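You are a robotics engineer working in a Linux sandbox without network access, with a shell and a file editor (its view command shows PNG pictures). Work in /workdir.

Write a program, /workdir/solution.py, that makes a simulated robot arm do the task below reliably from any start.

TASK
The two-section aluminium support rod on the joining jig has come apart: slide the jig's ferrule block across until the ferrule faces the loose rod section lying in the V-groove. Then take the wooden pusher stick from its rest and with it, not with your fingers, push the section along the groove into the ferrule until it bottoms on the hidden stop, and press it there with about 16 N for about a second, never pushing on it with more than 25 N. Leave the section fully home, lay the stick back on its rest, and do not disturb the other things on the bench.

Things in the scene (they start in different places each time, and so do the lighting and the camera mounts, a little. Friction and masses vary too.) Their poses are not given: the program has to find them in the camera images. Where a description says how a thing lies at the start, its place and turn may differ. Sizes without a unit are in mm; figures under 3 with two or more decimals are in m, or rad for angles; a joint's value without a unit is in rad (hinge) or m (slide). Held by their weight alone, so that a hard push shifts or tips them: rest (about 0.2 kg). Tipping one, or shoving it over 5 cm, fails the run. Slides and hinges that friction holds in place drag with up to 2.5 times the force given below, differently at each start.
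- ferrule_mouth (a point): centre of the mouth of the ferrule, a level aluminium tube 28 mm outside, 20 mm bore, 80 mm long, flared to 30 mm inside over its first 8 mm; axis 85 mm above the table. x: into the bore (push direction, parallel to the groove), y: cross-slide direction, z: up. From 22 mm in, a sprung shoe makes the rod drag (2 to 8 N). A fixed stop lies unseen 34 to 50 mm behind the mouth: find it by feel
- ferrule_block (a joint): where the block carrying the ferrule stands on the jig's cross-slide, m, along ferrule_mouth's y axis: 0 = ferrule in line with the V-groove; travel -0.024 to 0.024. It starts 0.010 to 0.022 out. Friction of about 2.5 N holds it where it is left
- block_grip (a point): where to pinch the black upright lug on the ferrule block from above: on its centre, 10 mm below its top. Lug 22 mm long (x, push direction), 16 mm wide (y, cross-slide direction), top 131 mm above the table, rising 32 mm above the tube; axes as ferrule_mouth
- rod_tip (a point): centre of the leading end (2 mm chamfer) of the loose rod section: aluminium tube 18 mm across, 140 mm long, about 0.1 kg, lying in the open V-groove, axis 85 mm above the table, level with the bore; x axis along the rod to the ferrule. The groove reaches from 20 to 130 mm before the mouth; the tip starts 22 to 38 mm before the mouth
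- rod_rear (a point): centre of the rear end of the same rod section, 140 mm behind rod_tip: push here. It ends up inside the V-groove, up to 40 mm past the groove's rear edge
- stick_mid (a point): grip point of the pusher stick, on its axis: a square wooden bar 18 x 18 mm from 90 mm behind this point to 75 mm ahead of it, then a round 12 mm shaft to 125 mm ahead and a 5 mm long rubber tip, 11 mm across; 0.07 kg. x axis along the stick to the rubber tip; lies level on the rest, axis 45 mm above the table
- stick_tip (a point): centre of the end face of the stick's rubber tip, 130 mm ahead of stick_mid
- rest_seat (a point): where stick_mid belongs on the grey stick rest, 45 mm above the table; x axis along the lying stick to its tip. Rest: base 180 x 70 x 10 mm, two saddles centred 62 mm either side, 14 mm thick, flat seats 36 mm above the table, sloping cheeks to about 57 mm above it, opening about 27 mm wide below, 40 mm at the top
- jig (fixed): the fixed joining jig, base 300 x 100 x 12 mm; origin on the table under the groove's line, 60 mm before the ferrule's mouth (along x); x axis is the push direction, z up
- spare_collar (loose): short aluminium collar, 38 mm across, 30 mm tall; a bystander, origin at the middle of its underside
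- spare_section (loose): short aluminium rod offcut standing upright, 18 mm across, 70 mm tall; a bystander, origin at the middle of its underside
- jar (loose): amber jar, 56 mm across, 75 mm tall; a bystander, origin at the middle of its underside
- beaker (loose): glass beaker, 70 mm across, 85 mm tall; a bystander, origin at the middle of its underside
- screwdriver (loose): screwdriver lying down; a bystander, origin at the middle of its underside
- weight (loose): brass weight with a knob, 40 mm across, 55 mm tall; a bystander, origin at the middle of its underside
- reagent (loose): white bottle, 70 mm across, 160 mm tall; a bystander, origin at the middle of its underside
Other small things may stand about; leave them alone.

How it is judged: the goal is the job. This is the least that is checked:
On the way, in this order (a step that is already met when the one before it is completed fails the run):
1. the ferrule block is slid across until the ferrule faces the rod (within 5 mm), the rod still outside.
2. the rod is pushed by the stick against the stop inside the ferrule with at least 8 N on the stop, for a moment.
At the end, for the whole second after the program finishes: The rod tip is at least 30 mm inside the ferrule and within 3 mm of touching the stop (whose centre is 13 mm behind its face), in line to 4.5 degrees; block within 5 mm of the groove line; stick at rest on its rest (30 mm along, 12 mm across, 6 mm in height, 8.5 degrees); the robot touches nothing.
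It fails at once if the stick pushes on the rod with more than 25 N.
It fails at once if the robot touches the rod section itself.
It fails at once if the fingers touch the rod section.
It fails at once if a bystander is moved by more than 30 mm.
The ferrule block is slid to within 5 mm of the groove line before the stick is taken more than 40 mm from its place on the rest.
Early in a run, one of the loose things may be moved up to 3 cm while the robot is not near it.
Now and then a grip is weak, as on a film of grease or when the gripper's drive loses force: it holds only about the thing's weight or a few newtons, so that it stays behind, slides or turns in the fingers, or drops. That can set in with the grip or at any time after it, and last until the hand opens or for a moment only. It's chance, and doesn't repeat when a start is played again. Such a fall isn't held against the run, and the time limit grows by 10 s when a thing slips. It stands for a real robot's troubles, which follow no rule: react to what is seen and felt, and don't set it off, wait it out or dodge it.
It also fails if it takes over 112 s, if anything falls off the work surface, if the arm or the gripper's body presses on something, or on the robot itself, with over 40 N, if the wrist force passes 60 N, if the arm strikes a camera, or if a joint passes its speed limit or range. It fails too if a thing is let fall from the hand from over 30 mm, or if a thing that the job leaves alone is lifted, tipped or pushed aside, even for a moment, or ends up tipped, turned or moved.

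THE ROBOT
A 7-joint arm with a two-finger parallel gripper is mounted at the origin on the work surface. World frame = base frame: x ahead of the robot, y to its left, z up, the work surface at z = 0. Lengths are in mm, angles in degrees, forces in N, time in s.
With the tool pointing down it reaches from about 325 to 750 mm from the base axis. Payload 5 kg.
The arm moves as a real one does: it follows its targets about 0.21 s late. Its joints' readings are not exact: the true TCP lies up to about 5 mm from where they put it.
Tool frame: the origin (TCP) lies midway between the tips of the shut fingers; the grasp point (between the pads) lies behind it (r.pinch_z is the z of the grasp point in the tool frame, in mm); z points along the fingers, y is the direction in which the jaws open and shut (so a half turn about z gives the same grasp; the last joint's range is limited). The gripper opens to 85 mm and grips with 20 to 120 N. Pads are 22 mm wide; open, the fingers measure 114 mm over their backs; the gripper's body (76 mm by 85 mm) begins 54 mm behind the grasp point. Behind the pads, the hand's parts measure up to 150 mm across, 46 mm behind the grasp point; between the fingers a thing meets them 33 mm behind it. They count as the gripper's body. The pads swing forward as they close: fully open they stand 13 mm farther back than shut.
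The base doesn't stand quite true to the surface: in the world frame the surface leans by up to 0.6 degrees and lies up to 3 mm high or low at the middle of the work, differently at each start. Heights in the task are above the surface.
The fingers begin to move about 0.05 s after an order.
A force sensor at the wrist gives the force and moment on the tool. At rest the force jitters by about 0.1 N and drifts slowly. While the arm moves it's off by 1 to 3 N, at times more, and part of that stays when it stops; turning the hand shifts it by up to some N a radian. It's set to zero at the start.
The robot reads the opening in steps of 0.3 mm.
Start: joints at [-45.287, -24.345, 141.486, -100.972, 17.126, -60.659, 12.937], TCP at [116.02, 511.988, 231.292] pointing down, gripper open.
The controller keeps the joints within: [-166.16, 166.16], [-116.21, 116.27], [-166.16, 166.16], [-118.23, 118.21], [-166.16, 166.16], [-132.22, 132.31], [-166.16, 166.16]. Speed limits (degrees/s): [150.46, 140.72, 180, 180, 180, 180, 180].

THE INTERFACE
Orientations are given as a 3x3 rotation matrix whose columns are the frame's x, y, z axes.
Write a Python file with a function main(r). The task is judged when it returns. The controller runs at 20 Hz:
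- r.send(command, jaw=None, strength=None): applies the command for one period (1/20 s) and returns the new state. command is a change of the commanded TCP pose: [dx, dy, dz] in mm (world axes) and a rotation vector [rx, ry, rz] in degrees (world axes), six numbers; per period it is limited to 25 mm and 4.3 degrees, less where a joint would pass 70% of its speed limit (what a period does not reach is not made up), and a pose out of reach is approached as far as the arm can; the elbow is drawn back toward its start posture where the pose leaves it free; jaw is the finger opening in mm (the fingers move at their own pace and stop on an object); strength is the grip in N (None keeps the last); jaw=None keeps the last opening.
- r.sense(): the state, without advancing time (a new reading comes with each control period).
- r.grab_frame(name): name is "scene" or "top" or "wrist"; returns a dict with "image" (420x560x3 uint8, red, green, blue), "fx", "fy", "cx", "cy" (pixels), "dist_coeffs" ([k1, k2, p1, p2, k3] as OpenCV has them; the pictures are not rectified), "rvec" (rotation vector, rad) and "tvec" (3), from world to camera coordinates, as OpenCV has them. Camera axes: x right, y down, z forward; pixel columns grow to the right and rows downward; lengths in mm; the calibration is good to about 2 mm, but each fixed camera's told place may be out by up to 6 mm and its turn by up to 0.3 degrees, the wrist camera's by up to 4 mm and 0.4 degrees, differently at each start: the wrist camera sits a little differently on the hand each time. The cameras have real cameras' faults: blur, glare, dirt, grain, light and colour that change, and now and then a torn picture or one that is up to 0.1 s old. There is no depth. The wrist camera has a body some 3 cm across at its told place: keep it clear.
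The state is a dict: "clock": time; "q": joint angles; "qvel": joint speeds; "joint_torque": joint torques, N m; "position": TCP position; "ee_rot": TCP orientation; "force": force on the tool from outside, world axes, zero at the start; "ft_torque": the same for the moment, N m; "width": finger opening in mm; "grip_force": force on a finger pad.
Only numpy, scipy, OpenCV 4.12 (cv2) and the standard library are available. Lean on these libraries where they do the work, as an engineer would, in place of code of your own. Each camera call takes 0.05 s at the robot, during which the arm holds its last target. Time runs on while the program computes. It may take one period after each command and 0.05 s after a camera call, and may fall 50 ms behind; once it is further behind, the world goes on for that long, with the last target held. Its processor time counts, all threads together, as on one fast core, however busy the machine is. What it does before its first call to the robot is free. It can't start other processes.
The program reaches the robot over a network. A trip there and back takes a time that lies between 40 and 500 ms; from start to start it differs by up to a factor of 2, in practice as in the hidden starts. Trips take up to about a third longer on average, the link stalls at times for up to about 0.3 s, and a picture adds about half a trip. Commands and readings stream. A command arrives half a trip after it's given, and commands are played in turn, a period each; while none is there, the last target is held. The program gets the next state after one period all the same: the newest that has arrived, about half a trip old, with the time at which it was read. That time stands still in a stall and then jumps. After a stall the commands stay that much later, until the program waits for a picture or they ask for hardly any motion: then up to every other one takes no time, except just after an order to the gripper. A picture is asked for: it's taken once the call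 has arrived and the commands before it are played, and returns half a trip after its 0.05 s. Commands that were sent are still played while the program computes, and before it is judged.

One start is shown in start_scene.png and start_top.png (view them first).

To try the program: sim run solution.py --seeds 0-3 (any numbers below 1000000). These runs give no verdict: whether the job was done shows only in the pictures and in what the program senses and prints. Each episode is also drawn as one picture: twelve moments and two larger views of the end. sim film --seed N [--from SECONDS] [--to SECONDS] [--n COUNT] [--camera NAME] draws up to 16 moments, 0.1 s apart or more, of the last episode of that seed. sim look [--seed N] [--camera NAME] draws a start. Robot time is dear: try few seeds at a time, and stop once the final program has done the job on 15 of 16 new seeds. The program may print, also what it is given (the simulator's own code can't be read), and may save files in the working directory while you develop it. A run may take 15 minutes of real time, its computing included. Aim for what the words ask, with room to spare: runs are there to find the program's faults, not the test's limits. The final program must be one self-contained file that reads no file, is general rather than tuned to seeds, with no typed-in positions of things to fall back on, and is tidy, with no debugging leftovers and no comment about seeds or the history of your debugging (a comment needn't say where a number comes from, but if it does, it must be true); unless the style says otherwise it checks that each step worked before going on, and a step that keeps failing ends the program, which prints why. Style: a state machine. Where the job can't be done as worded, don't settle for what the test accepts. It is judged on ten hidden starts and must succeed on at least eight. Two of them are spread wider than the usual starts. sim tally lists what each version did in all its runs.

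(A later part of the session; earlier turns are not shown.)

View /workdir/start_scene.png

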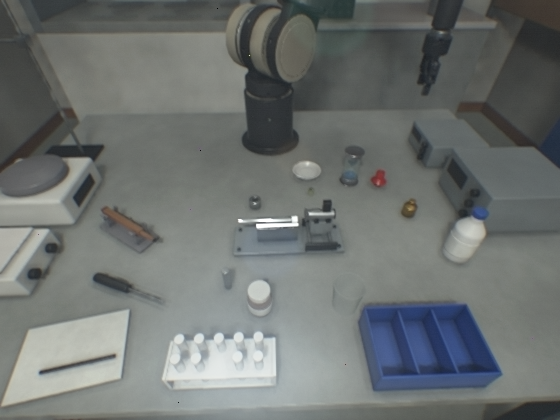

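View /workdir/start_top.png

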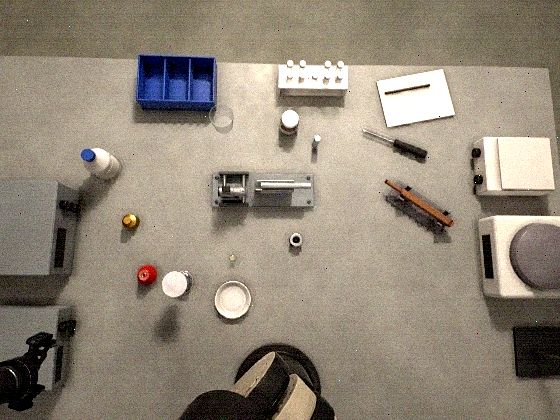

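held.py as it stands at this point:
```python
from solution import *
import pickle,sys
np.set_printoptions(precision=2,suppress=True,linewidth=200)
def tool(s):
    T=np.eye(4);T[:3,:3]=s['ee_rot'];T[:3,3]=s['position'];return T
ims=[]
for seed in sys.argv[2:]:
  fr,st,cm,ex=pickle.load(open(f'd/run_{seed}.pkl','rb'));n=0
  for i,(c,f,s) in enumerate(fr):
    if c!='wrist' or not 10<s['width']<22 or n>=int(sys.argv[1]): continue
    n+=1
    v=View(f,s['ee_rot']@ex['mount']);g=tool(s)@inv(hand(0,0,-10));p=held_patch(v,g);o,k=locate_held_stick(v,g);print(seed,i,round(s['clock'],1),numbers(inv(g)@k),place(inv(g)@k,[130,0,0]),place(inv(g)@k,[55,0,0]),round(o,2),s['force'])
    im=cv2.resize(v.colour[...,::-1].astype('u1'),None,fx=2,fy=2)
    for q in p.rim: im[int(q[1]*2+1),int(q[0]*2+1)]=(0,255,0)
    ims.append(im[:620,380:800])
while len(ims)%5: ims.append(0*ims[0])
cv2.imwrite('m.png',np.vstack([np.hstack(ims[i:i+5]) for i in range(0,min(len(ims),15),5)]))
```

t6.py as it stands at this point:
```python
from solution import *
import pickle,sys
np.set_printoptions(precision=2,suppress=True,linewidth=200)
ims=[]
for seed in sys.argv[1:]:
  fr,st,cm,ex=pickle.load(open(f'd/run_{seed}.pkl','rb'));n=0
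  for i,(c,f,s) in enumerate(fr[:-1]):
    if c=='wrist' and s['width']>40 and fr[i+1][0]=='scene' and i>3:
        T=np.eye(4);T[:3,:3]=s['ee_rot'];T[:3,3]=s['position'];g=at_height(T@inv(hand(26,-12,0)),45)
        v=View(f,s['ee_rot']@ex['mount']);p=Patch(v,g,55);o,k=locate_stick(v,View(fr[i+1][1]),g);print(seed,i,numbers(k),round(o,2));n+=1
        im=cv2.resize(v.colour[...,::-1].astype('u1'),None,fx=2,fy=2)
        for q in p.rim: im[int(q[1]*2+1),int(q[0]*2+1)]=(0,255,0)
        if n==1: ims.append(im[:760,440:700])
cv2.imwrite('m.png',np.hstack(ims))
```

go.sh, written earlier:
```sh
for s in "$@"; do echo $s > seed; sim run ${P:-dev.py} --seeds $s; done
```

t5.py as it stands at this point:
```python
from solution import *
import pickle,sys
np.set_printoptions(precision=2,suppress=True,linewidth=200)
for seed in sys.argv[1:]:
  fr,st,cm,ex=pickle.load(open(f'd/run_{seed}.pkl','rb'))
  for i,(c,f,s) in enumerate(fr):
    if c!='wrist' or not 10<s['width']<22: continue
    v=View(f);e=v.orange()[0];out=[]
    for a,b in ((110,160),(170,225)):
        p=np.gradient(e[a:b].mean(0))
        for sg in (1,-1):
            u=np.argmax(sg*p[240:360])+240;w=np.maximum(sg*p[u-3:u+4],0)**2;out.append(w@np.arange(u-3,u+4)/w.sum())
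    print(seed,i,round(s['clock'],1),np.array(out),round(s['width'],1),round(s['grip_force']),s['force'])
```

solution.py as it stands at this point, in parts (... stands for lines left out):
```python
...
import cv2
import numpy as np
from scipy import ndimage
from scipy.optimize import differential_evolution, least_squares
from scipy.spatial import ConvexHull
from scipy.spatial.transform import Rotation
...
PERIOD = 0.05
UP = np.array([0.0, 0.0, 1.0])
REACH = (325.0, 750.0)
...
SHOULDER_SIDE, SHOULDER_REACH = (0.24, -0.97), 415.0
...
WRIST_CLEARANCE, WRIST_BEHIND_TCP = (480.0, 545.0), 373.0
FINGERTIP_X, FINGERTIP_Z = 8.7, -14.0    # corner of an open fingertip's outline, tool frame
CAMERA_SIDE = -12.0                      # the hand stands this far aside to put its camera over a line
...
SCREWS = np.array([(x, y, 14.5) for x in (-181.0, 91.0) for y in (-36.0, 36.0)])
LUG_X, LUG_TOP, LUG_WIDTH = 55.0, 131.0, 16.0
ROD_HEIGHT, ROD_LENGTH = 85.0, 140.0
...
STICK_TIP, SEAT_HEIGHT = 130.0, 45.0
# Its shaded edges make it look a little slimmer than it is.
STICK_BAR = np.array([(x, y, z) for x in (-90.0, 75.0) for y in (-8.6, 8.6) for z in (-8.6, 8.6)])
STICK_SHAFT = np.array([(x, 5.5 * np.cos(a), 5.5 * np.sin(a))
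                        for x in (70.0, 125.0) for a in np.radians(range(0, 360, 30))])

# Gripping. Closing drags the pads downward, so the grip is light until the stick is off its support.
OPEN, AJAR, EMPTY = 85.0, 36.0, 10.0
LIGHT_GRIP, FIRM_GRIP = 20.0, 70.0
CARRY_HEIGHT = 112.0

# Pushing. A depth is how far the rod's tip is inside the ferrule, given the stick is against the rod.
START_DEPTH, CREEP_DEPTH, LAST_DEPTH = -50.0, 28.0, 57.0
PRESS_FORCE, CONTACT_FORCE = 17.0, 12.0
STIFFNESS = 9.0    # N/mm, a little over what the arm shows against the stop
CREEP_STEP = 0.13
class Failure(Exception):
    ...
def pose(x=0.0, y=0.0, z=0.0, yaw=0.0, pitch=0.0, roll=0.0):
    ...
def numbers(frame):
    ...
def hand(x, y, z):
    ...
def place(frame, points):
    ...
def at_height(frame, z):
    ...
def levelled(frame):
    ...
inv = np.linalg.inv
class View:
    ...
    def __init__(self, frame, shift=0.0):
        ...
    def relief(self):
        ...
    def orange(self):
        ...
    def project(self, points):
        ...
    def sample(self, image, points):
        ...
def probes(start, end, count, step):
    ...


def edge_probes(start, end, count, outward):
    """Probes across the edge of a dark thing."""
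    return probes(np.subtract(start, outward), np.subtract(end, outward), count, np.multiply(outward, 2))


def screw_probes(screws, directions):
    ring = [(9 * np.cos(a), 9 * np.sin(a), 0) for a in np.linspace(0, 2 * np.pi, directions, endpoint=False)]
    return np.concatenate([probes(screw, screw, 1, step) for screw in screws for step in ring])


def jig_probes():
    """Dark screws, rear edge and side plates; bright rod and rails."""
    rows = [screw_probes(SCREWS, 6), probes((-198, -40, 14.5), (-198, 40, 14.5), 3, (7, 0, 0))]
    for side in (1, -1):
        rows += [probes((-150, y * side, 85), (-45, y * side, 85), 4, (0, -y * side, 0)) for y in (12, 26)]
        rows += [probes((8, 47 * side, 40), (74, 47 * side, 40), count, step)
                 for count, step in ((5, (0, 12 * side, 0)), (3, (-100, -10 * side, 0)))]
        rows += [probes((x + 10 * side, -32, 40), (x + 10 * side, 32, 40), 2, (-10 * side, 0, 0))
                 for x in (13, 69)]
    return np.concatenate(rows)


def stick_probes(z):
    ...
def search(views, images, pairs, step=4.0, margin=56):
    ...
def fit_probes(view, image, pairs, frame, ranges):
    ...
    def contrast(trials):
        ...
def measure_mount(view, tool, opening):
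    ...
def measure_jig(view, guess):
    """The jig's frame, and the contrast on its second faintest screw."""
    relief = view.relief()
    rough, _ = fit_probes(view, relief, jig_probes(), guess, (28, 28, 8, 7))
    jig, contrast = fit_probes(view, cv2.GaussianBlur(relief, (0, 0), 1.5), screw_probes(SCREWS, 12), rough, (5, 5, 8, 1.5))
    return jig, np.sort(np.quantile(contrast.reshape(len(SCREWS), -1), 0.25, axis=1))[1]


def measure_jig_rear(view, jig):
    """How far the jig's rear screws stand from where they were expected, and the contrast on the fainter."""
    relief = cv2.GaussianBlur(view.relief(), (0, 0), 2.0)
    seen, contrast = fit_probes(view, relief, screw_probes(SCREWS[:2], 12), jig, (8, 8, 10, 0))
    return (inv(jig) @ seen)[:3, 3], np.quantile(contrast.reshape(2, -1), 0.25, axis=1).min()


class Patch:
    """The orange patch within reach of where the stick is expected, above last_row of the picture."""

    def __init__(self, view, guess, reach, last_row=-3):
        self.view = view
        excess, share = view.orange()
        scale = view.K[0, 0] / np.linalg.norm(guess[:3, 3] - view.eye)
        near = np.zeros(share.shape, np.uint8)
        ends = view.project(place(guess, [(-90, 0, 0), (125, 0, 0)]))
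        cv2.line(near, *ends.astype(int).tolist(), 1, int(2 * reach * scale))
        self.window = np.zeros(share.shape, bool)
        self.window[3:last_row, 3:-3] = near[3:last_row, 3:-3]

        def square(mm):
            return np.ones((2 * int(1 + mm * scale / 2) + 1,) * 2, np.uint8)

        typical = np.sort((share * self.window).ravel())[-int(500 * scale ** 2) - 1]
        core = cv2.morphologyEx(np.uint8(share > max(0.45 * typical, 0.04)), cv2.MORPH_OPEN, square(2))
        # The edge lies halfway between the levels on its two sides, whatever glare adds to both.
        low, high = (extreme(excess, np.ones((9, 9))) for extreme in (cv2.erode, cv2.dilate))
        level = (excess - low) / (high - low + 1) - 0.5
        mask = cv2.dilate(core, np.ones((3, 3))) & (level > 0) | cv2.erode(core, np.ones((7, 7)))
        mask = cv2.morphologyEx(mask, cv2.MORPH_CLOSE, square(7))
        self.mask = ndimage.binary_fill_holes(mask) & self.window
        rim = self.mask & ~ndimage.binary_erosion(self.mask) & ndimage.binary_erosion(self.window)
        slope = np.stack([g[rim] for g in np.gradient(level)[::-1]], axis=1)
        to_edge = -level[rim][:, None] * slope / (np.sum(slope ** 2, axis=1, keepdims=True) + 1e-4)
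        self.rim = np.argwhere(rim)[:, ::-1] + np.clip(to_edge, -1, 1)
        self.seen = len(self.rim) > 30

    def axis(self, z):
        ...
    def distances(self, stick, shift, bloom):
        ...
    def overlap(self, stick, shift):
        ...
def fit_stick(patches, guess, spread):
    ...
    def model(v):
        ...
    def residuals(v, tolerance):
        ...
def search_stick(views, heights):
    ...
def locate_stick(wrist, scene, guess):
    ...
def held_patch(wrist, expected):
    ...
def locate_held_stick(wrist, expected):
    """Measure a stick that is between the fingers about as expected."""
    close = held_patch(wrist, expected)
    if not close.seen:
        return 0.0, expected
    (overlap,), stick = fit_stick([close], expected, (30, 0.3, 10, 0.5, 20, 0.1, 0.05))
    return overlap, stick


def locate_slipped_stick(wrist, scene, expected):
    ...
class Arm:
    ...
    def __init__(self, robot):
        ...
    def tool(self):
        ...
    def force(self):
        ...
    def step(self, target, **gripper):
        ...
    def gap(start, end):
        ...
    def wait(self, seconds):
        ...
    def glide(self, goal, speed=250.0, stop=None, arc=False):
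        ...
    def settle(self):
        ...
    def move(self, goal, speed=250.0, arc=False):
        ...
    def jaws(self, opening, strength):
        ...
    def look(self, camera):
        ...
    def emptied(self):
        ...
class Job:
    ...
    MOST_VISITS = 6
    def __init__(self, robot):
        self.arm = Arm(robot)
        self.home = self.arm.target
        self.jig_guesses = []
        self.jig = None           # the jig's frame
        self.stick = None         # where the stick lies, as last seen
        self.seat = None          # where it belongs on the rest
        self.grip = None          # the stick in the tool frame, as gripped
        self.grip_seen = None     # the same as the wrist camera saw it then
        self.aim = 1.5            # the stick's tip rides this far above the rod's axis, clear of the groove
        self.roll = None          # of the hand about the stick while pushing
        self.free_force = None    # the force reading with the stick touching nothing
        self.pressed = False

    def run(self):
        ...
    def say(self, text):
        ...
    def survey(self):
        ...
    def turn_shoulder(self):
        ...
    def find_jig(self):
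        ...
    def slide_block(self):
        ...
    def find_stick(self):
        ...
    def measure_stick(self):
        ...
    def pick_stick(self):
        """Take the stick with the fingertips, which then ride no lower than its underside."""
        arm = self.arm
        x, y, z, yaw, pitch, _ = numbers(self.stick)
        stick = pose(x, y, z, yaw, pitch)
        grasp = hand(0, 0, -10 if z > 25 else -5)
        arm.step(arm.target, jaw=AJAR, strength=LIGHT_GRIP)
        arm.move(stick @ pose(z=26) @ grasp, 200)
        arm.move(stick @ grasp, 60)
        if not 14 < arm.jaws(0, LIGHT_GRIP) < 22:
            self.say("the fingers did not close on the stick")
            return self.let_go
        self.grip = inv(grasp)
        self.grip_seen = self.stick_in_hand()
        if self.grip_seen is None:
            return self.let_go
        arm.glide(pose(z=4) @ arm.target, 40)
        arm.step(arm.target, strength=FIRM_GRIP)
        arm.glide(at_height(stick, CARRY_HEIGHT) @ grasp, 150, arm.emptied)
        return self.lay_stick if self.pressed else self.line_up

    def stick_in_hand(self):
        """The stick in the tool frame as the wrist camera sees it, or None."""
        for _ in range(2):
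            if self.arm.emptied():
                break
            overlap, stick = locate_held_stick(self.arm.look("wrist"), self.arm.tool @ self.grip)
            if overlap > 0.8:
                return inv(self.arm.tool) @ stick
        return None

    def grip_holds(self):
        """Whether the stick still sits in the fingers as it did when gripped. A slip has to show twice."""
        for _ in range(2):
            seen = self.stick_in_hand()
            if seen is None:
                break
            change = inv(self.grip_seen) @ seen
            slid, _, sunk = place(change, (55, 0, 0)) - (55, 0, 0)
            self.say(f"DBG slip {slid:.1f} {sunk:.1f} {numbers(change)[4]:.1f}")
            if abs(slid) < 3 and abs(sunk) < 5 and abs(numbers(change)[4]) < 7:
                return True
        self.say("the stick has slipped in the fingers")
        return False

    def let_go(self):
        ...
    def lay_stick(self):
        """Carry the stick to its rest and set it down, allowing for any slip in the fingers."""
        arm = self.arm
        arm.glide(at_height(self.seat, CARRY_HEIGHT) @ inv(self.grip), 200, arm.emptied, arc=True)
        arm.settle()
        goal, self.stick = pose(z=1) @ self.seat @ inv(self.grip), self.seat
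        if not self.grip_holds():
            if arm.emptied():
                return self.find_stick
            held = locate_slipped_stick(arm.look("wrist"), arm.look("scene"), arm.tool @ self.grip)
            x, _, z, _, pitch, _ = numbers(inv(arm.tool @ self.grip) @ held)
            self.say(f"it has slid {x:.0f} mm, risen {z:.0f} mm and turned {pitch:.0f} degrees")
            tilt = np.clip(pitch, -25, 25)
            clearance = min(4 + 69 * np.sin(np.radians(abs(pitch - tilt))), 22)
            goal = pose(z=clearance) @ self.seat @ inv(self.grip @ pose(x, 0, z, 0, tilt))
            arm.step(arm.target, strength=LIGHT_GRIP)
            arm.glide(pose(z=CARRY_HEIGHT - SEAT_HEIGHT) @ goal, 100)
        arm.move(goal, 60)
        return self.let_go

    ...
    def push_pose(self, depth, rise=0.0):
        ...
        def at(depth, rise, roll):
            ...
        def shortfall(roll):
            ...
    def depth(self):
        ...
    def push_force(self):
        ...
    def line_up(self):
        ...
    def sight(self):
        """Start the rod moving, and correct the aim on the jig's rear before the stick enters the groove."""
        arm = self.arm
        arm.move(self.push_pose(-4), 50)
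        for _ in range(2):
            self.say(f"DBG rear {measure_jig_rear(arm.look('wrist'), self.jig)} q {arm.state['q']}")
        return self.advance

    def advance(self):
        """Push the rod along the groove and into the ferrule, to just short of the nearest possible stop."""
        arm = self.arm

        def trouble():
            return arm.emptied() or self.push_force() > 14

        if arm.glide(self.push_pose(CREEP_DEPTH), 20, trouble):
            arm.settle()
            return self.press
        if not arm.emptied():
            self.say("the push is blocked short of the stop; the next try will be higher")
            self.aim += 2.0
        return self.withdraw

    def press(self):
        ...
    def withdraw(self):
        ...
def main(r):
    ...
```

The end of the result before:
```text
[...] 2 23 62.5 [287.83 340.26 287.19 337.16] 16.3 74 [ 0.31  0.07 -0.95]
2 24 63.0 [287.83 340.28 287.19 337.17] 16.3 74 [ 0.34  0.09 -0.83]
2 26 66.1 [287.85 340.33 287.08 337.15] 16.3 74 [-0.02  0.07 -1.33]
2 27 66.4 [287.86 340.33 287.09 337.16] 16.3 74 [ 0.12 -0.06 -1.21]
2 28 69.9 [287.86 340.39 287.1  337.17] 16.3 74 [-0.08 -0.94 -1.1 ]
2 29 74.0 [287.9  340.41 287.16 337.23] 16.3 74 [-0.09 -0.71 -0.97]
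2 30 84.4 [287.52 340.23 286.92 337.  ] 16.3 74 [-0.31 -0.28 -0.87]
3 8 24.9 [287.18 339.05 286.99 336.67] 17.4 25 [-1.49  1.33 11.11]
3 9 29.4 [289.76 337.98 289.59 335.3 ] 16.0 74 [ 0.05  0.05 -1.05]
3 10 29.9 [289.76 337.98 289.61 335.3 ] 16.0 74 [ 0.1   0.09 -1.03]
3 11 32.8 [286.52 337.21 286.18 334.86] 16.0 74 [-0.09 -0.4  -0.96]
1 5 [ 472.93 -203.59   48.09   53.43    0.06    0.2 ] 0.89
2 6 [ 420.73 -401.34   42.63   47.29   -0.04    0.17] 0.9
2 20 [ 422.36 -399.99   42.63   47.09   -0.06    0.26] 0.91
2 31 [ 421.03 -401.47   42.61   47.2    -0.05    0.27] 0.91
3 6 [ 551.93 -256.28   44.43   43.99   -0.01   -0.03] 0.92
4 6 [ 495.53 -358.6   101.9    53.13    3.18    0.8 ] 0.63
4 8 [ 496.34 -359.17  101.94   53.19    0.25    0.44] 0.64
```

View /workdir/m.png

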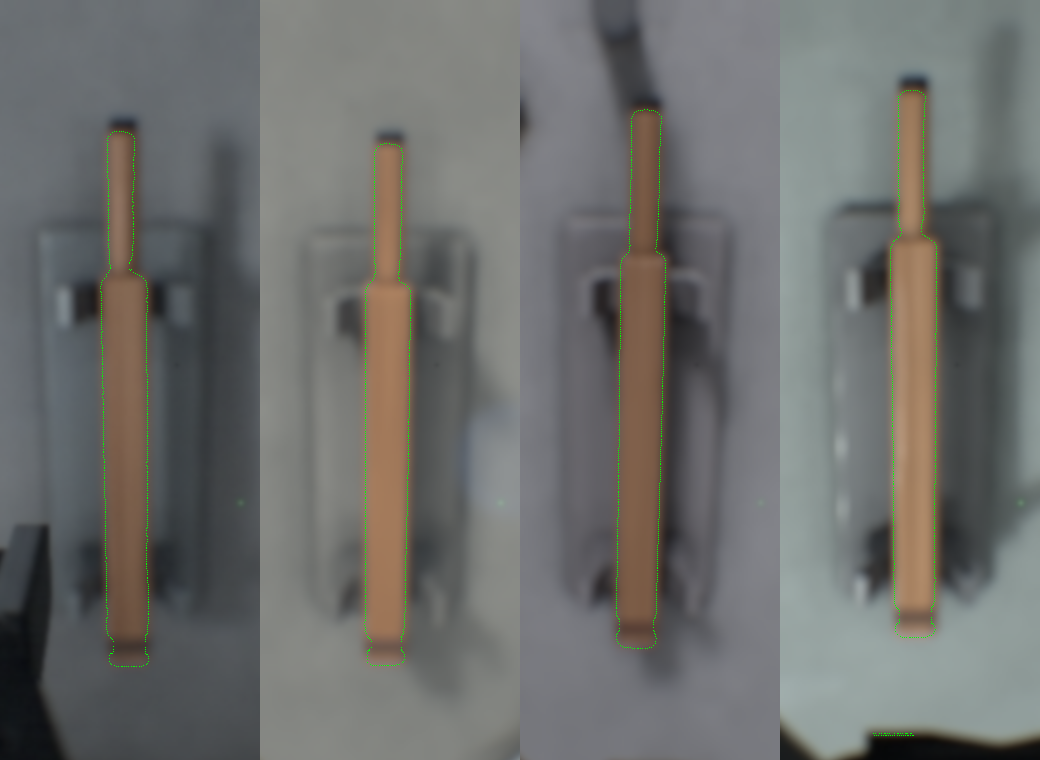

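```bash
cd /workdir; cat > t7.py <<'E'
from solution import *
import pickle,sys
np.set_printoptions(precision=2,suppress=True,linewidth=200)
ims=[]
for a in sys.argv[1:]:
    seed,i=map(int,a.split(':'))
    fr,st,cm,ex=pickle.load(open(f'd/run_{seed}.pkl','rb'));c,f,s=fr[i]
    jig=ex.get('jig',pose(550.78,194.06,-1,102.09));v=View(f,s['ee_rot']@ex['mount'])
    Y,X=np.meshgrid(np.arange(65,-65,-.25),np.arange(-140,-215,-.25))
    im=v.sample(v.colour,place(jig,np.dstack([X,Y,0*X+13])))[...,::-1];im=cv2.normalize(im,None,0,255,cv2.NORM_MINMAX).astype('u1').copy()
    P=lambda x,y:(int((65-y)*4),int((-140-x)*4))
    for y in(-36,36): cv2.circle(im,P(-181,y),20,(0,255,0))
    cv2.rectangle(im,P(-195,50),P(0,-50),(0,255,0));cv2.putText(im,a,(5,15),0,.5,(0,255,255));ims.append(im)
while len(ims)%3: ims.append(0*ims[0])
cv2.imwrite('m.png',np.vstack([np.hstack(ims[i:i+3]) for i in range(0,len(ims),3)]))
E
python3 t7.py 1:3 1:13 1:15 2:4 2:12 2:29 3:4 4:4
```

View /workdir/m.png

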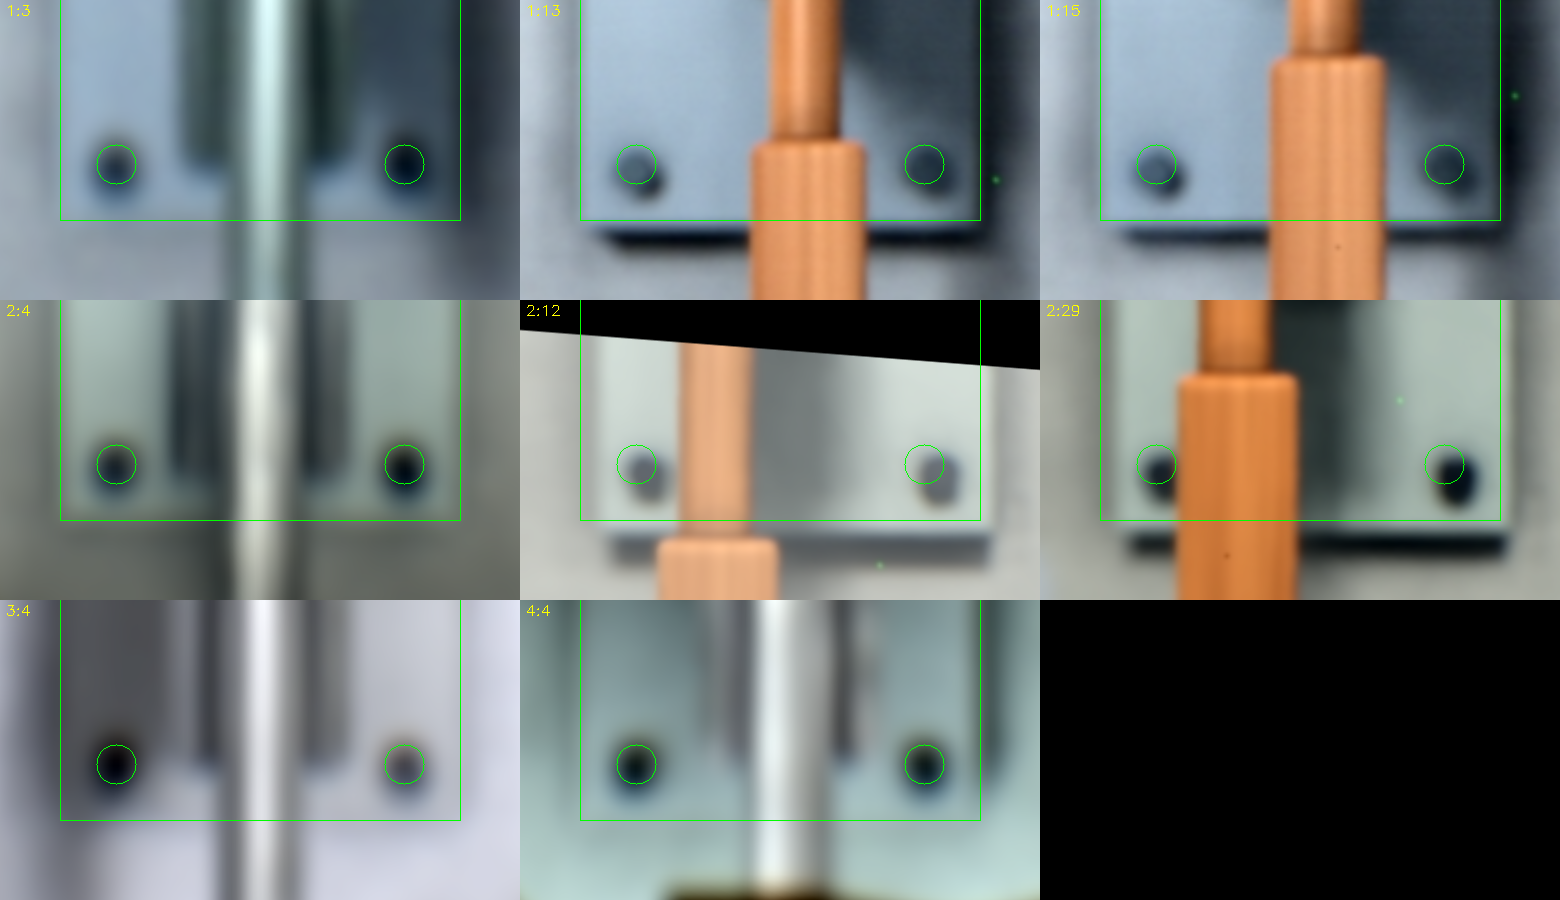

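```bash
cd /workdir; python3 - <<'E'
s=open('solution.py').read()
a=s.index("def screw_probes");b=s.index("def jig_probes")
s=s[:a]+'''def screw_probes(screws, directions, inner=0.0):
    """Probes from an inner radius on each dark screw head out to the base around it."""
    ways = [np.array([np.cos(a), np.sin(a), 0]) for a in np.linspace(0, 2 * np.pi, directions, endpoint=False)]
    return np.array([(screw + 9 * way, screw + inner * way) for screw in screws for way in ways])


'''+s[b:]
a=s.index("def measure_jig_rear");b=s.index("class Patch")
s=s[:a]+'''def measure_jig_rear(view, jig):
    """The jig's frame, shifted to where its rear screws are seen, and the contrast on the fainter one."""
    relief = cv2.GaussianBlur(view.relief(), (0, 0), 1.5)
    seen, contrast = fit_probes(view, relief, screw_probes(SCREWS[:2], 16, 3.0), jig, (8, 8, 0, 0))
    return seen, np.quantile(contrast.reshape(2, -1), 0.3, axis=1).min()


'''+s[b:]
s=s.replace('''        self.mask = ndimage.binary_fill_holes(mask) & self.window
''','''        pieces, _ = ndimage.label(ndimage.binary_fill_holes(mask) & self.window)
        sizes = np.bincount(pieces[pieces > 0], minlength=1)
        self.mask = sizes[pieces] > 0.15 * sizes.max()
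''')
s=s.replace('''    """Measure a stick that is between the fingers about as expected."""
    close = held_patch(wrist, expected)
    if not close.seen:
        return 0.0, expected
    (overlap,), stick = fit_stick([close], expected, (30, 0.3, 10, 0.5, 20, 0.1, 0.05))''','''    """Measure a stick that is between the fingers about as expected.

    Only its right half counts: the left edge is seen along a side face, and shifts with the light.
    """
    close = held_patch(wrist, expected)
    close.rim = close.rim[close.rim[:, 0] > wrist.project(place(expected, (50, 2, 9)))[0]]
    if len(close.rim) < 30:
        return 0.0, expected
    (overlap,), stick = fit_stick([close], expected, (30, 0.01, 10, 0.01, 10, 0.01, 0.01))''')
s=s.replace("LIGHT_GRIP, FIRM_GRIP = 20.0, 70.0","LIGHT_GRIP, FIRM_GRIP = 20.0, 55.0")
s=s.replace("self.aim = 1.5 ","self.aim = 3.5 ").replace("hand(0, 0, -10 if z > 25 else -5)","hand(0, 0, -13 if z > 30 else -5)")
s=s.replace('''        arm.step(arm.target, strength=FIRM_GRIP)
''','''        arm.step(arm.target, strength=FIRM_GRIP)
        arm.wait(arm.lag + 0.1)
        if arm.state["grip_force"] < (LIGHT_GRIP + FIRM_GRIP) / 2:
            self.say("the grip does not tighten")
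            arm.step(arm.target, strength=LIGHT_GRIP)
            arm.glide(pose(z=-2) @ arm.target)
            return self.let_go
''')
s=s.replace("pose(z=1) @ self.seat","pose(z=2.5) @ self.seat").replace("min(4 + 69","min(5 + 69")
s=s.replace('''            arm.step(arm.target, strength=LIGHT_GRIP)
            arm.glide(pose(z=CARRY_HEIGHT - SEAT_HEIGHT) @ goal, 100)
''','''            arm.glide(pose(z=CARRY_HEIGHT - SEAT_HEIGHT) @ goal, 100)
        arm.step(arm.target, strength=LIGHT_GRIP)    # so that it yields if it meets the rest early
''')
a=s.index("        for _ in range(2):\n            self.say(f\"DBG rear");b=s.index("    def advance")
s=s[:a]+'''        fits = [measure_jig_rear(arm.look("wrist"), self.jig) for _ in range(2)]
        self.say(f"DBG rear {[(numbers(inv(self.jig) @ j)[:2], round(float(c), 2)) for j, c in fits]}")
        (first, _), (second, _) = fits
        if min(contrast for _, contrast in fits) > 0.3 and np.linalg.norm(arm.gap(first, second)[0]) < 1.5:
            self.jig = second
            arm.glide(self.push_pose(min(self.depth(), -4) - 2))
        else:
            self.say("the rear screws are not clear; keeping the aim taken from above")
        return self.advance

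'''+s[b:]
open('solution.py','w').write(s)
E
python3 held.py 30 1 2 3 | cut -c1-125; python3 t6.py 4; cat > t8.py <<'E'
from solution import *
import pickle,sys
np.set_printoptions(precision=2,suppress=True,linewidth=200)
for a in sys.argv[1:]:
    seed,i=map(int,a.split(':'))
    fr,st,cm,ex=pickle.load(open(f'd/run_{seed}.pkl','rb'));c,f,s=fr[i]
    jig=ex.get('jig',pose(550.78,194.06,-1,102.09));v=View(f,s['ee_rot']@ex['mount']);j,c=measure_jig_rear(v,jig);print(a,numbers(inv(jig)@j),c)
E
python3 t8.py 1:13 1:15 2:12 2:13 2:28
```

```text
1 7 38.0 [-1.48  0.   -4.17  0.   -1.27  0.  ] [128.49   0.01  -1.3 ] [53.51  0.   -2.96] 0.96 [-8.12  3.68 37.39]
1 9 40.5 [-1.46  0.   -5.27  0.   -1.67  0.  ] [128.48   0.01  -1.47] [53.52  0.   -3.66] 0.97 [-0.69 -0.05 -0.61]
1 11 43.7 [-1.13  0.   -4.01  0.   -0.83  0.  ] [128.85   0.    -2.13] [53.86  0.   -3.22] 0.97 [ 0.73  0.63 -0.79]
1 13 47.8 [-1.27  0.   -5.52  0.   -1.76  0.  ] [128.66   0.    -1.52] [53.7   0.   -3.83] 0.96 [ 0.67 -0.05 -0.69]
1 15 68.5 [-1.25  0.   -4.13  0.   -0.88  0.  ] [128.73   0.    -2.15] [53.74  0.   -3.29] 0.97 [  3.25 -12.05  -0.26]
2 8 25.8 [-1.56  0.   -0.02  0.    0.    0.  ] [128.44   0.    -0.03] [53.44  0.   -0.02] 0.98 [-0.13 -0.57 -0.53]
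2 9 31.2 [-1.71  0.   -2.01  0.   -1.04  0.  ] [128.27   0.     0.36] [53.28  0.   -1.01] 0.97 [ 0.04 -0.23 -0.87]
2 10 31.7 [-1.71  0.   -1.87  0.   -0.89  0.  ] [128.28   0.     0.16] [53.28  0.   -1.01] 0.97 [-0.04 -0.16 -0.84]
2 12 34.9 [-1.96  0.   -2.24  0.   -1.79  0.  ] [127.98   0.     1.83] [53.02  0.   -0.52] 0.98 [ 0.01 -0.47 -1.08]
2 13 35.2 [-1.76  0.   -2.81  0.   -1.82  0.  ] [128.17   0.     1.32] [53.21  0.   -1.06] 0.98 [ 0.04 -0.26 -1.08]
2 14 38.7 [-8.    0.   -4.35  0.   -1.9   0.  ] [121.93   0.    -0.05] [46.97  0.   -2.53] 0.98 [-0.72 -1.4  -0.59]
2 15 39.0 [-8.01  0.   -4.55  0.   -2.3   0.  ] [121.89   0.     0.66] [46.95  0.   -2.35] 0.97 [-0.21 -0.64 -0.65]
2 16 44.8 [-7.94  0.   -4.44  0.   -2.22  0.  ] [121.96   0.     0.59] [47.02  0.   -2.31] 0.97 [-0.13 -0.34 -0.76]
2 17 45.2 [-8.06  0.   -4.42  0.   -2.08  0.  ] [121.85   0.     0.29] [46.9   0.   -2.43] 0.97 [-0.15 -0.36 -0.73]
2 18 45.5 [-8.    0.   -4.23  0.   -1.91  0.  ] [121.92   0.     0.11] [46.96  0.   -2.39] 0.97 [-0.15 -0.24 -0.81]
2 22 57.5 [-1.81  0.   -0.33  0.    0.61  0.  ] [128.18   0.    -1.73] [53.19  0.   -0.92] 0.97 [-0.46 -0.35  0.47]
2 23 62.5 [-1.89  0.   -1.65  0.   -1.02  0.  ] [128.09   0.     0.66] [53.1   0.   -0.67] 0.96 [ 0.31  0.07 -0.95]
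2 24 63.0 [-1.77  0.   -2.08  0.   -0.85  0.  ] [128.21   0.    -0.15] [53.22  0.   -1.27] 0.97 [ 0.34  0.09 -0.83]
2 26 66.1 [-1.88  0.   -2.63  0.   -1.85  0.  ] [128.06   0.     1.55] [53.09  0.   -0.86] 0.98 [-0.02  0.07 -1.33]
2 27 66.4 [-1.7   0.   -3.08  0.   -1.79  0.  ] [128.24   0.     0.98] [53.27  0.   -1.36] 0.98 [ 0.12 -0.06 -1.21]
2 28 69.9 [-1.79  0.   -2.96  0.   -1.79  0.  ] [128.15   0.     1.1 ] [53.18  0.   -1.24] 0.98 [-0.08 -0.94 -1.1 ]
2 29 74.0 [-1.79  0.   -2.63  0.   -1.73  0.  ] [128.15   0.     1.3 ] [53.19  0.   -0.96] 0.98 [-0.09 -0.71 -0.97]
2 30 84.4 [-1.73  0.   -2.32  0.   -0.91  0.  ] [128.25   0.    -0.25] [53.26  0.   -1.44] 0.98 [-0.31 -0.28 -0.87]
3 8 24.9 [-0.62 -0.   -3.88 -0.   -1.46 -0.  ] [129.34  -0.01  -0.57] [54.37 -0.   -2.48] 0.96 [-1.49  1.33 11.11]
3 9 29.4 [-1.08 -0.   -5.83 -0.   -1.21 -0.  ] [128.89  -0.    -3.09] [53.91 -0.   -4.67] 0.93 [ 0.05  0.05 -1.05]
3 10 29.9 [-1.08 -0.   -5.8  -0.   -1.21 -0.  ] [128.89  -0.    -3.06] [53.91 -0.   -4.64] 0.93 [ 0.1   0.09 -1.03]
3 11 32.8 [-1.   -0.   -6.14 -0.   -0.35 -0.  ] [128.99  -0.    -5.34] [53.99 -0.   -5.8 ] 0.96 [-0.09 -0.4  -0.96]
4 6 [ 499.64 -355.21   50.81   53.15    0.03    0.93] 0.9
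4 8 [ 499.62 -355.17   50.61   53.15    0.04    0.24] 0.88
1:13 [-2.8  -1.22  0.   -0.    0.    0.  ] 1.6204159
1:15 [-2.55 -1.28  0.   -0.    0.    0.  ] 1.7013259
2:12 [-3.75 -3.21  0.   -0.    0.    0.  ] 2.5587568
2:13 [-3.78 -3.23  0.   -0.    0.    0.  ] 2.5754762
2:28 [-3.76 -2.19  0.   -0.    0.    0.  ] 2.7420013
```

```bash
cd /workdir; python3 - <<'E'
s=open('solution.py').read()
s=s.replace("place(change, (55, 0, 0)) - (55, 0, 0)","place(change, (75, 0, 0)) - (75, 0, 0)").replace("abs(sunk) < 5 and abs(numbers(change)[4]) < 7","abs(sunk) < 4.5 and abs(numbers(change)[4]) < 6")
import re
s=re.sub(r'        self.say\(f"DBG roll.*\n','',s)
open('solution.py','w').write(s)
E
cat > devt.py <<'E'
import sys; sys.path.insert(0,'/workdir')
import numpy as np, solution, dev
from solution import *
class J(solution.Job):
    done=False
    def touch(s,T,name):
        a=s.arm;a.step(a.target,jaw=0,strength=30);a.move(T@pose(z=-8),150); f0=a.wait(.3)
        for i in range(200):
            a.step(a.target@pose(z=.08))
            if (a.force-f0)[2]>1.5: break
        print('TOUCH',name,round(a.tool[2,3]-T[2,3],2));a.step(a.target@pose(z=-2));a.glide(T@pose(z=-20));a.jaws(60,20)
    def slide_block(s):
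        n=super().slide_block()
        s.touch(s.jig@hand(55,0,131),'lug');s.arm.glide(at_height(s.arm.target,190));return n
    def pick_stick(s):
        if not s.done: s.touch(levelled(s.stick)@hand(0,0,9),'stick');s.done=True
        return super().pick_stick()
solution.Job=J
main=dev.main
E
P=devt.py bash go.sh 3 4 5
```

```text
seed 3: ran (76.58 s, 1.57 s of it while the program computed)
  peaks (forces smoothed over 0.04 s; joint_speed as a share of its limit): {'wrist_N': 17.57, 'joint_speed': 0.25}
  printed:
       0.0 s  survey
       1.7 s  find_jig
       7.3 s  DBG [555.8   68.28  -2.43  92.19] 2.03 [ 2.11 -3.9  -2.43 -0.31]
       7.3 s  DBG [555.78  68.28  -2.43  92.16] 2.09 [ 2.11 -3.88 -2.43 -0.34]
       7.3 s  slide_block
      14.2 s  DBG width 15.73 [-4.73  1.39  8.69]
    TOUCH lug 2.31
      23.6 s  measure_stick
      27.0 s  DBG [ 551.92 -256.29   44.34   43.99   -0.01   -0.04] 0.92
      27.0 s  pick_stick
    TOUCH stick -0.73
      43.7 s  line_up
      46.7 s  DBG slip -0.4 1.5 -0.3
      47.3 s  sight
      49.3 s  DBG rear [(array([-2.36, -0.6 ]), 1.23), (array([-2.57, -0.57]), 1.18)]
      50.4 s  advance
      53.5 s  press
      53.8 s  DBG slip -0.2 0.8 -0.1
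      58.2 s  DBG slip -0.0 1.8 -1.3
      65.1 s  pressed with 16.7 N, 42 mm in
      65.1 s  withdraw
      66.3 s  lay_stick
      68.4 s  DBG slip -0.3 0.1 0.2
      71.2 s  let_go
      72.3 s  measure_stick
      74.1 s  DBG [ 551.65 -256.04   44.25   44.01   -0.09   -0.09] 0.91
      74.1 s  done: the rod is home and the stick is on its rest
    mount [-0.82 -0.25  1.1 ] lag 0.6125 q4 -100.99592045890321
seed 3 drawn, picture: /workdir/pics/film_27_3.png
1 run
seed 4: ran (74.73 s, 1.56 s of it while the program computed)
  peaks (forces smoothed over 0.04 s; joint_speed as a share of its limit): {'wrist_N': 17.18, 'joint_speed': 0.38}
  printed:
       0.0 s  survey
       1.1 s  turn_shoulder
       5.6 s  find_jig
       8.0 s  DBG [620.03 238.62   1.06  78.04] 1.87 [  7.12 -10.74   1.06   0.54]
       8.0 s  DBG [620.05 238.62   1.01  78.09] 1.91 [  7.11 -10.76   1.01   0.59]
       8.0 s  slide_block
      14.4 s  DBG width 15.444 [-1.22  1.48  5.31]
    TOUCH lug 1.63
      23.2 s  measure_stick
      28.1 s  DBG [ 499.64 -355.21   50.8    53.15    0.04    0.94] 0.90
      28.1 s  pick_stick
    TOUCH stick -1.11
      43.6 s  line_up
      47.0 s  DBG slip 0.7 0.7 -4.3
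      47.5 s  sight
      49.4 s  DBG rear [(array([-0.5 , -2.19]), 2.28), (array([-0.49, -2.22]), 2.29)]
      50.2 s  advance
      53.2 s  press
      53.5 s  DBG slip 0.5 2.1 -4.9
      57.8 s  DBG slip 0.8 2.6 -5.2
      62.4 s  pressed with 16.8 N, 40 mm in
      62.4 s  withdraw
      63.6 s  lay_stick
      66.9 s  DBG slip -0.0 -2.0 -1.0
      69.4 s  let_go
      70.4 s  measure_stick
      72.4 s  DBG [ 499.09 -354.8    50.97   53.16    0.      0.39] 0.89
      72.4 s  done: the rod is home and the stick is on its rest
    mount [-1.56 -0.13 -3.55] lag 0.5 q4 -112.95241749664928
seed 4 drawn, picture: /workdir/pics/film_28_4.png
1 run
seed 5: ran (109.85 s, 2.8 s of it while the program computed)
  peaks (forces smoothed over 0.04 s; joint_speed as a share of its limit): {'wrist_N': 24.87, 'joint_speed': 0.24}
  printed:
       0.0 s  survey
       1.4 s  find_jig
       6.8 s  DBG [571.3  293.22  -0.83  83.54] 1.64 [ 8.11 -6.3  -0.83  1.04]
       6.8 s  DBG [571.26 293.54  -0.91  83.69] 1.61 [ 8.42 -6.22 -0.91  1.19]
       6.8 s  slide_block
      13.3 s  DBG width 15.73 [-0.91  2.79  5.68]
    TOUCH lug 4.7
      20.7 s  measure_stick
      25.1 s  DBG [ 449.8  -275.16   43.21   61.59   -0.07    0.75] 0.91
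      25.1 s  pick_stick
    TOUCH stick -0.61
      41.4 s  line_up
      45.0 s  DBG slip -0.1 -0.2 -1.5
      45.6 s  sight
      47.5 s  DBG rear [(array([-2.85, -2.87]), 0.99), (array([-2.81, -2.95]), 0.89)]
      48.3 s  advance
      50.1 s  the push is blocked short of the stop; the next try will be higher
      50.1 s  withdraw
      51.6 s  lay_stick
      54.5 s  DBG slip -0.0 0.0 -2.1
      57.3 s  let_go
      58.2 s  measure_stick
      60.2 s  DBG [ 449.7  -275.55   43.1    61.65   -0.09    0.34] 0.89
      60.2 s  pick_stick
      66.8 s  the grip does not tighten
      67.0 s  let_go
      68.0 s  measure_stick
      69.6 s  DBG [ 449.41 -275.81   43.26   61.66   -0.08    0.33] 0.89
      69.6 s  pick_stick
      77.0 s  line_up
      80.4 s  DBG slip -0.4 -2.1 -1.2
      81.1 s  sight
      83.5 s  DBG rear [(array([-0.32, -0.19]), 1.97), (array([-0.34, -0.14]), 1.99)]
      84.3 s  advance
      87.4 s  press
      87.7 s  DBG slip 0.4 0.7 -2.0
      92.1 s  DBG slip 0.5 0.6 -2.2
      97.0 s  pressed with 17.0 N, 41 mm in
      97.0 s  withdraw
      98.0 s  lay_stick
     101.7 s  DBG slip 0.1 -0.1 -2.0
     104.4 s  let_go
     105.3 s  measure_stick
     107.4 s  DBG [ 449.85 -275.18   43.29   61.69   -0.09    0.34] 0.89
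     107.4 s  done: the rod is home and the stick is on its rest
    mount [-3.48 -1.03 -2.12] lag 0.52915 q4 -106.74204344569974
seed 5 drawn, picture: /workdir/pics/film_29_5.png
1 run
```

```bash
cd /workdir; cat > pf.py <<'E'
from solution import *
import pickle,sys
np.set_printoptions(precision=1,suppress=True,linewidth=200)
fr,st,cm,ex=pickle.load(open(f'd/run_{sys.argv[1]}.pkl','rb'));J=inv(ex['jig'])
a,b,k=float(sys.argv[2]),float(sys.argv[3]),int(sys.argv[4])
for s in st[::k]:
    if a<=s['clock']<=b: print(round(s['clock'],2),place(J,s['position'])+(270,0,-72),J[:3,:3]@s['force'],J[:3,:3]@s['ft_torque']*10,round(s['width'],1))
E
python3 pf.py 5 48.5 51 2; echo; python3 pf.py 5 84.3 97 6;  echo; python3 pf.py 3 50.4 65 8; sim film --seed 5 --from 49.2 --to 50.6 --n 4 --camera scene
```

```text
48.53 [-0.9  2.3  4. ] [-0.1  0.5 -0.5] [0.2 0.  0.1] 16.9
48.63 [-2.7  0.8  4.2] [-0.3  0.4 -0.6] [-0.  0.  0.] 16.9
48.74 [-5.1  0.2  4. ] [-0.4 -0.1 -0.7] [-0.1  0.4  0.1] 16.9
48.83 [-5.7  0.2  3.8] [-0.5  0.1 -0.4] [0.  0.3 0.1] 16.9
48.93 [-5.3  0.1  3.7] [-0.6  0.3 -0.6] [0.1 0.4 0.2] 16.9
49.03 [-4.7  0.1  3.7] [-0.3  0.3 -0.7] [ 0.1  0.3 -0. ] 16.9
49.12 [-3.7  0.1  3.8] [-0.3 -0.1 -0.6] [-0.2  0.4  0.2] 16.9
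49.23 [-2.2  0.1  3.8] [-0.2 -0.2 -0.9] [-0.1  0.   0.1] 16.9
49.33 [-0.7  0.1  3.8] [-0.4  0.2 -0.6] [-0.   0.5  0.1] 16.9
49.43 [0.7 0.2 3.8] [-0.7  0.  -0.3] [0.1 0.6 0.2] 16.9
49.54 [2.4 0.2 3.7] [-0.9  0.1 -0.7] [0.1 0.7 0.2] 16.9
49.63 [4.  0.2 3.7] [-0.4  0.3 -0.6] [0.2 0.7 0.1] 16.9
49.73 [5.8 0.2 3.8] [-0.7  0.4 -0.3] [0.3 0.8 0.2] 16.9
49.84 [7.8 0.2 3.8] [-1.1  0.5 -0.1] [0.5 1.1 0.3] 16.9
49.92 [9.4 0.2 3.7] [-0.6  0.2 -0.1] [0.3 1.  0.2] 16.9
50.04 [11.3  0.3  3.7] [-12.   -0.4  -0.1] [-0.9 21.5 -0.4] 16.9
50.14 [11.8  0.9  3.5] [-22.2  -1.9   0.5] [-3.5 38.8 -1.8] 16.9
50.23 [12.2  1.   3.5] [-25.7  -1.5   1.2] [-2.7 44.3 -1.3] 16.9
50.33 [16.3  0.   3.7] [-0.2  0.2 -0.9] [0.4 1.  0.5] 16.9
50.43 [18.8  0.   3.8] [-0.3 -0.4 -0.4] [-0.4  0.3 -0. ] 16.9
50.54 [19.   0.2  3.7] [ 0.2 -0.1 -0.7] [-0.1  0.   0.3] 16.9
50.62 [17.4  0.4  3.6] [ 0.6 -0.  -0.8] [-0.4 -0.4 -0. ] 16.9
50.72 [11.5  0.8  3.6] [ 0.1  0.1 -1. ] [-0.3  0.   0.2] 16.9
50.83 [2.4 0.4 4.1] [ 0.1 -0.9 -0.5] [-0.   0.1  0.2] 16.9
50.93 [-7.7  0.   4.8] [ 0.2  0.1 -0.7] [-0.  -0.1 -0.3] 16.9

84.3 [-3.2 -0.   5.8] [-0.2  0.  -0.4] [-0.   0.1 -0. ] 16.9
84.59 [-4.4  0.1  5.7] [-0.1  0.2 -0.5] [0.2 0.1 0.1] 16.9
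84.87 [-5.4  0.   5.8] [-0.2 -0.1 -0.3] [-0.   0.3 -0. ] 16.9
85.12 [-4.1  0.3  5.7] [-0.3 -0.  -0.4] [0.1 0.4 0.1] 16.9
85.48 [ 1.2 -0.1  5.9] [-0.4 -0.  -0.6] [-0.1  0.4  0.1] 16.9
85.75 [5.1 0.  5.7] [ 0.2 -0.2 -0.7] [-0.2  0.1 -0.1] 16.9
86.08 [11.6  0.   5.8] [-0.3 -0.  -0.3] [-0.1  0.2  0.1] 16.9
86.39 [17.4  0.1  5.7] [-0.2 -0.1 -0.5] [0.  0.2 0.3] 16.9
86.68 [22.3  0.1  5.7] [-0.8  0.  -0.7] [-0.2  1.2  0.1] 16.9
86.99 [26.   0.1  5.7] [-2.1  0.6 -0.1] [1.3 3.2 1.1] 16.9
87.3 [28.1  0.   5.7] [-1.3 -0.1 -0.8] [0.1 1.8 0.3] 16.9
87.59 [28.3  0.2  5.5] [-1.5 -0.5 -0.4] [-0.7  1.7 -0.2] 16.9
88.25 [28.4  0.   5.8] [-0.6  0.  -0.9] [-0.1  0.3  0.2] 16.9
88.53 [28.4 -0.   5.8] [-0.5  0.2 -0.9] [-0.2  0.3  0.1] 16.9
88.85 [28.7  0.1  5.7] [-0.5 -0.2 -0.9] [-0.2  0.2  0.2] 16.9
89.12 [28.8  0.2  5.7] [-1.3 -0.2 -0.8] [-0.5  1.3  0.1] 16.9
89.44 [30.3  0.   5.7] [-1.  -0.4 -0.9] [-0.5  1.8  0.1] 16.9
89.74 [31.2 -0.1  5.8] [-1.  -0.2 -0.9] [-0.3  2.  -0.1] 16.9
90.04 [32.1 -0.1  5.8] [-1.1 -0.3 -0.8] [-0.6  2.  -0.2] 16.9
90.34 [32.8 -0.   5.8] [-0.9 -0.3 -0.9] [-0.8  1.8 -0.4] 16.9
90.63 [33.6  0.   5.8] [-0.9 -0.3 -0.9] [-0.7  1.8 -0.6] 16.9
90.93 [34.3  0.   5.8] [-0.9 -0.5 -0.8] [-0.8  2.  -0.4] 16.9
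91.24 [35.2  0.   5.8] [-0.9 -0.4 -1. ] [-0.8  2.  -0.3] 16.9
91.52 [35.9  0.   5.8] [-0.9 -0.4 -1. ] [-0.7  1.9 -0.4] 16.9
91.85 [36.7  0.   5.9] [-0.8 -0.3 -1. ] [-0.7  2.  -0.5] 16.9
92.56 [37.4  0.1  5.7] [-1.  -0.4 -0.8] [-0.9  2.1 -0.5] 16.9
92.86 [37.4  0.1  5.7] [-1.1 -0.3 -0.8] [-0.8  2.  -0.4] 16.9
93.15 [37.7 -0.   5.7] [-0.8 -0.  -1.1] [-0.4  2.  -0.4] 16.9
93.45 [38.7  0.   5.8] [-1.  -0.3 -0.8] [-0.7  2.  -0.5] 16.9
93.75 [39.5  0.   5.8] [-1.  -0.3 -0.9] [-0.8  2.2 -0.3] 16.9
94.05 [40.2  0.   5.8] [-1.3 -0.4 -0.7] [-1.   2.2 -0.5] 16.9
94.34 [40.5  0.1  5.8] [-5.6 -0.8 -0.6] [-1.5 10.3 -0.7] 16.9
94.65 [40.7  0.2  5.7] [-9.3 -1.  -0.4] [-1.8 16.9 -0.9] 16.9
94.95 [40.7  0.2  5.7] [-10.7  -1.1  -0.4] [-1.9 19.5 -1.1] 16.9
95.24 [40.8  0.2  5.7] [-13.2  -1.1  -0.3] [-2.1 24.3 -1.3] 16.9
95.53 [40.8  0.3  5.7] [-14.2  -1.5  -0.1] [-2.4 25.5 -1.3] 16.9
95.85 [40.9  0.2  5.7] [-15.3  -1.2  -0.3] [-2.5 27.5 -1.3] 16.9
96.14 [40.9  0.3  5.6] [-15.7  -1.7  -0.3] [-3.1 28.3 -1.7] 16.9
96.45 [40.9  0.3  5.6] [-16.3  -1.7  -0.2] [-3.1 29.3 -1.7] 16.9
96.76 [40.9  0.4  5.5] [-17.   -1.8  -0.2] [-3.4 30.3 -1.9] 16.9

50.71 [-1.7 -0.1  4. ] [-0.1  0.  -0.9] [ 0. -0.  0.] 16.9
51.12 [-5.5  0.4  3.5] [-0.2  0.3 -0.9] [-0.1  0.2  0. ] 16.9
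51.49 [-0.7  0.   3.7] [-0.3  0.2 -1.2] [0.1 0.7 0. ] 16.9
51.91 [6.1 0.  3.7] [-0.6  0.2 -0.8] [0.3 0.5 0.2] 16.9
52.32 [14.1 -0.   3.8] [-0.2  0.2 -0.9] [-0.   0.7  0. ] 16.9
52.72 [21.4 -0.   3.8] [-0.6 -0.  -0.6] [-0.1  0.9 -0.1] 16.9
53.11 [26.3  0.1  3.8] [-2.8  1.2 -0.1] [1.8 4.1 1.3] 16.9
53.52 [28.   0.   3.8] [-3.1  1.4 -0.1] [2.1 4.5 1.6] 16.9
54.38 [28.3 -0.   3.8] [-3.6  1.1  0.2] [1.9 5.4 1.5] 16.9
54.77 [28.3 -0.1  3.7] [-3.4  1.1  0.1] [2.2 4.9 1.5] 16.9
55.17 [29.4 -0.1  3.7] [-1.4  0.3 -0.9] [0.4 2.3 0.4] 16.9
55.58 [30.1  0.   3.7] [-1.5  0.5 -0.7] [0.2 2.3 0.2] 16.9
55.98 [31.  -0.   3.8] [-1.3  0.3 -0.6] [0.2 2.2 0.1] 16.9
56.36 [32.   0.   3.7] [-1.5  0.2 -0.9] [-0.2  2.1 -0. ] 16.9
56.77 [33.2  0.   3.7] [-1.5 -0.3 -0.8] [-0.4  2.2 -0.2] 16.9
57.16 [34.1  0.   3.8] [-1.4 -0.3 -0.9] [-0.4  2.3 -0.2] 16.9
57.56 [35.2  0.   3.7] [-1.2 -0.3 -0.9] [-0.3  2.2 -0.4] 16.9
57.97 [36.2  0.   3.8] [-1.3 -0.5 -0.8] [-0.6  2.2 -0.3] 16.9
58.92 [37.4  0.   3.7] [-1.2 -0.1 -0.9] [-0.7  2.3 -0.3] 16.9
59.32 [37.4  0.1  3.7] [-1.3 -0.2 -1.1] [-0.7  2.3 -0.4] 16.9
59.73 [38.6 -0.   3.8] [-1.1 -0.1 -0.7] [-0.8  2.3 -0.5] 16.9
60.13 [39.5 -0.   3.8] [-1.1 -0.4 -0.8] [-0.9  2.3 -0.5] 16.9
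60.52 [40.5  0.   3.8] [-1.3 -0.2 -0.8] [-0.7  2.2 -0.7] 16.9
60.89 [41.4  0.   3.8] [-1.2 -0.4 -0.9] [-0.9  2.4 -0.7] 16.9
61.33 [42.1  0.1  3.7] [-8.8 -0.7 -0.6] [-1.5 16.5 -1. ] 16.9
61.73 [42.2  0.2  3.7] [-12.6  -0.9  -0.7] [-1.8 22.9 -1.2] 16.9
62.12 [42.3  0.2  3.8] [-14.9  -0.9  -0.8] [-2.  27.1 -1.2] 16.9
62.52 [42.3  0.2  3.8] [-15.5  -1.1  -0.7] [-2.  28.6 -1.3] 16.9
62.92 [42.3  0.2  3.9] [-15.1  -1.   -0.8] [-2.1 28.  -1.2] 16.9
63.32 [42.3  0.2  3.9] [-15.2  -0.9  -0.9] [-1.9 28.2 -1.3] 16.9
63.73 [42.3  0.2  4. ] [-16.   -0.6  -1. ] [-1.8 29.6 -1. ] 16.9
64.12 [42.3  0.2  4. ] [-15.   -0.5  -1. ] [-1.3 27.9 -0.9] 16.9
64.51 [42.4  0.2  4. ] [-16.   -0.7  -1.2] [-1.7 29.7 -0.8] 16.9
64.91 [42.4  0.2  4. ] [-16.7  -0.6  -1.1] [-1.7 30.8 -1.1] 16.9
picture: /workdir/pics/part_3_5.png
```

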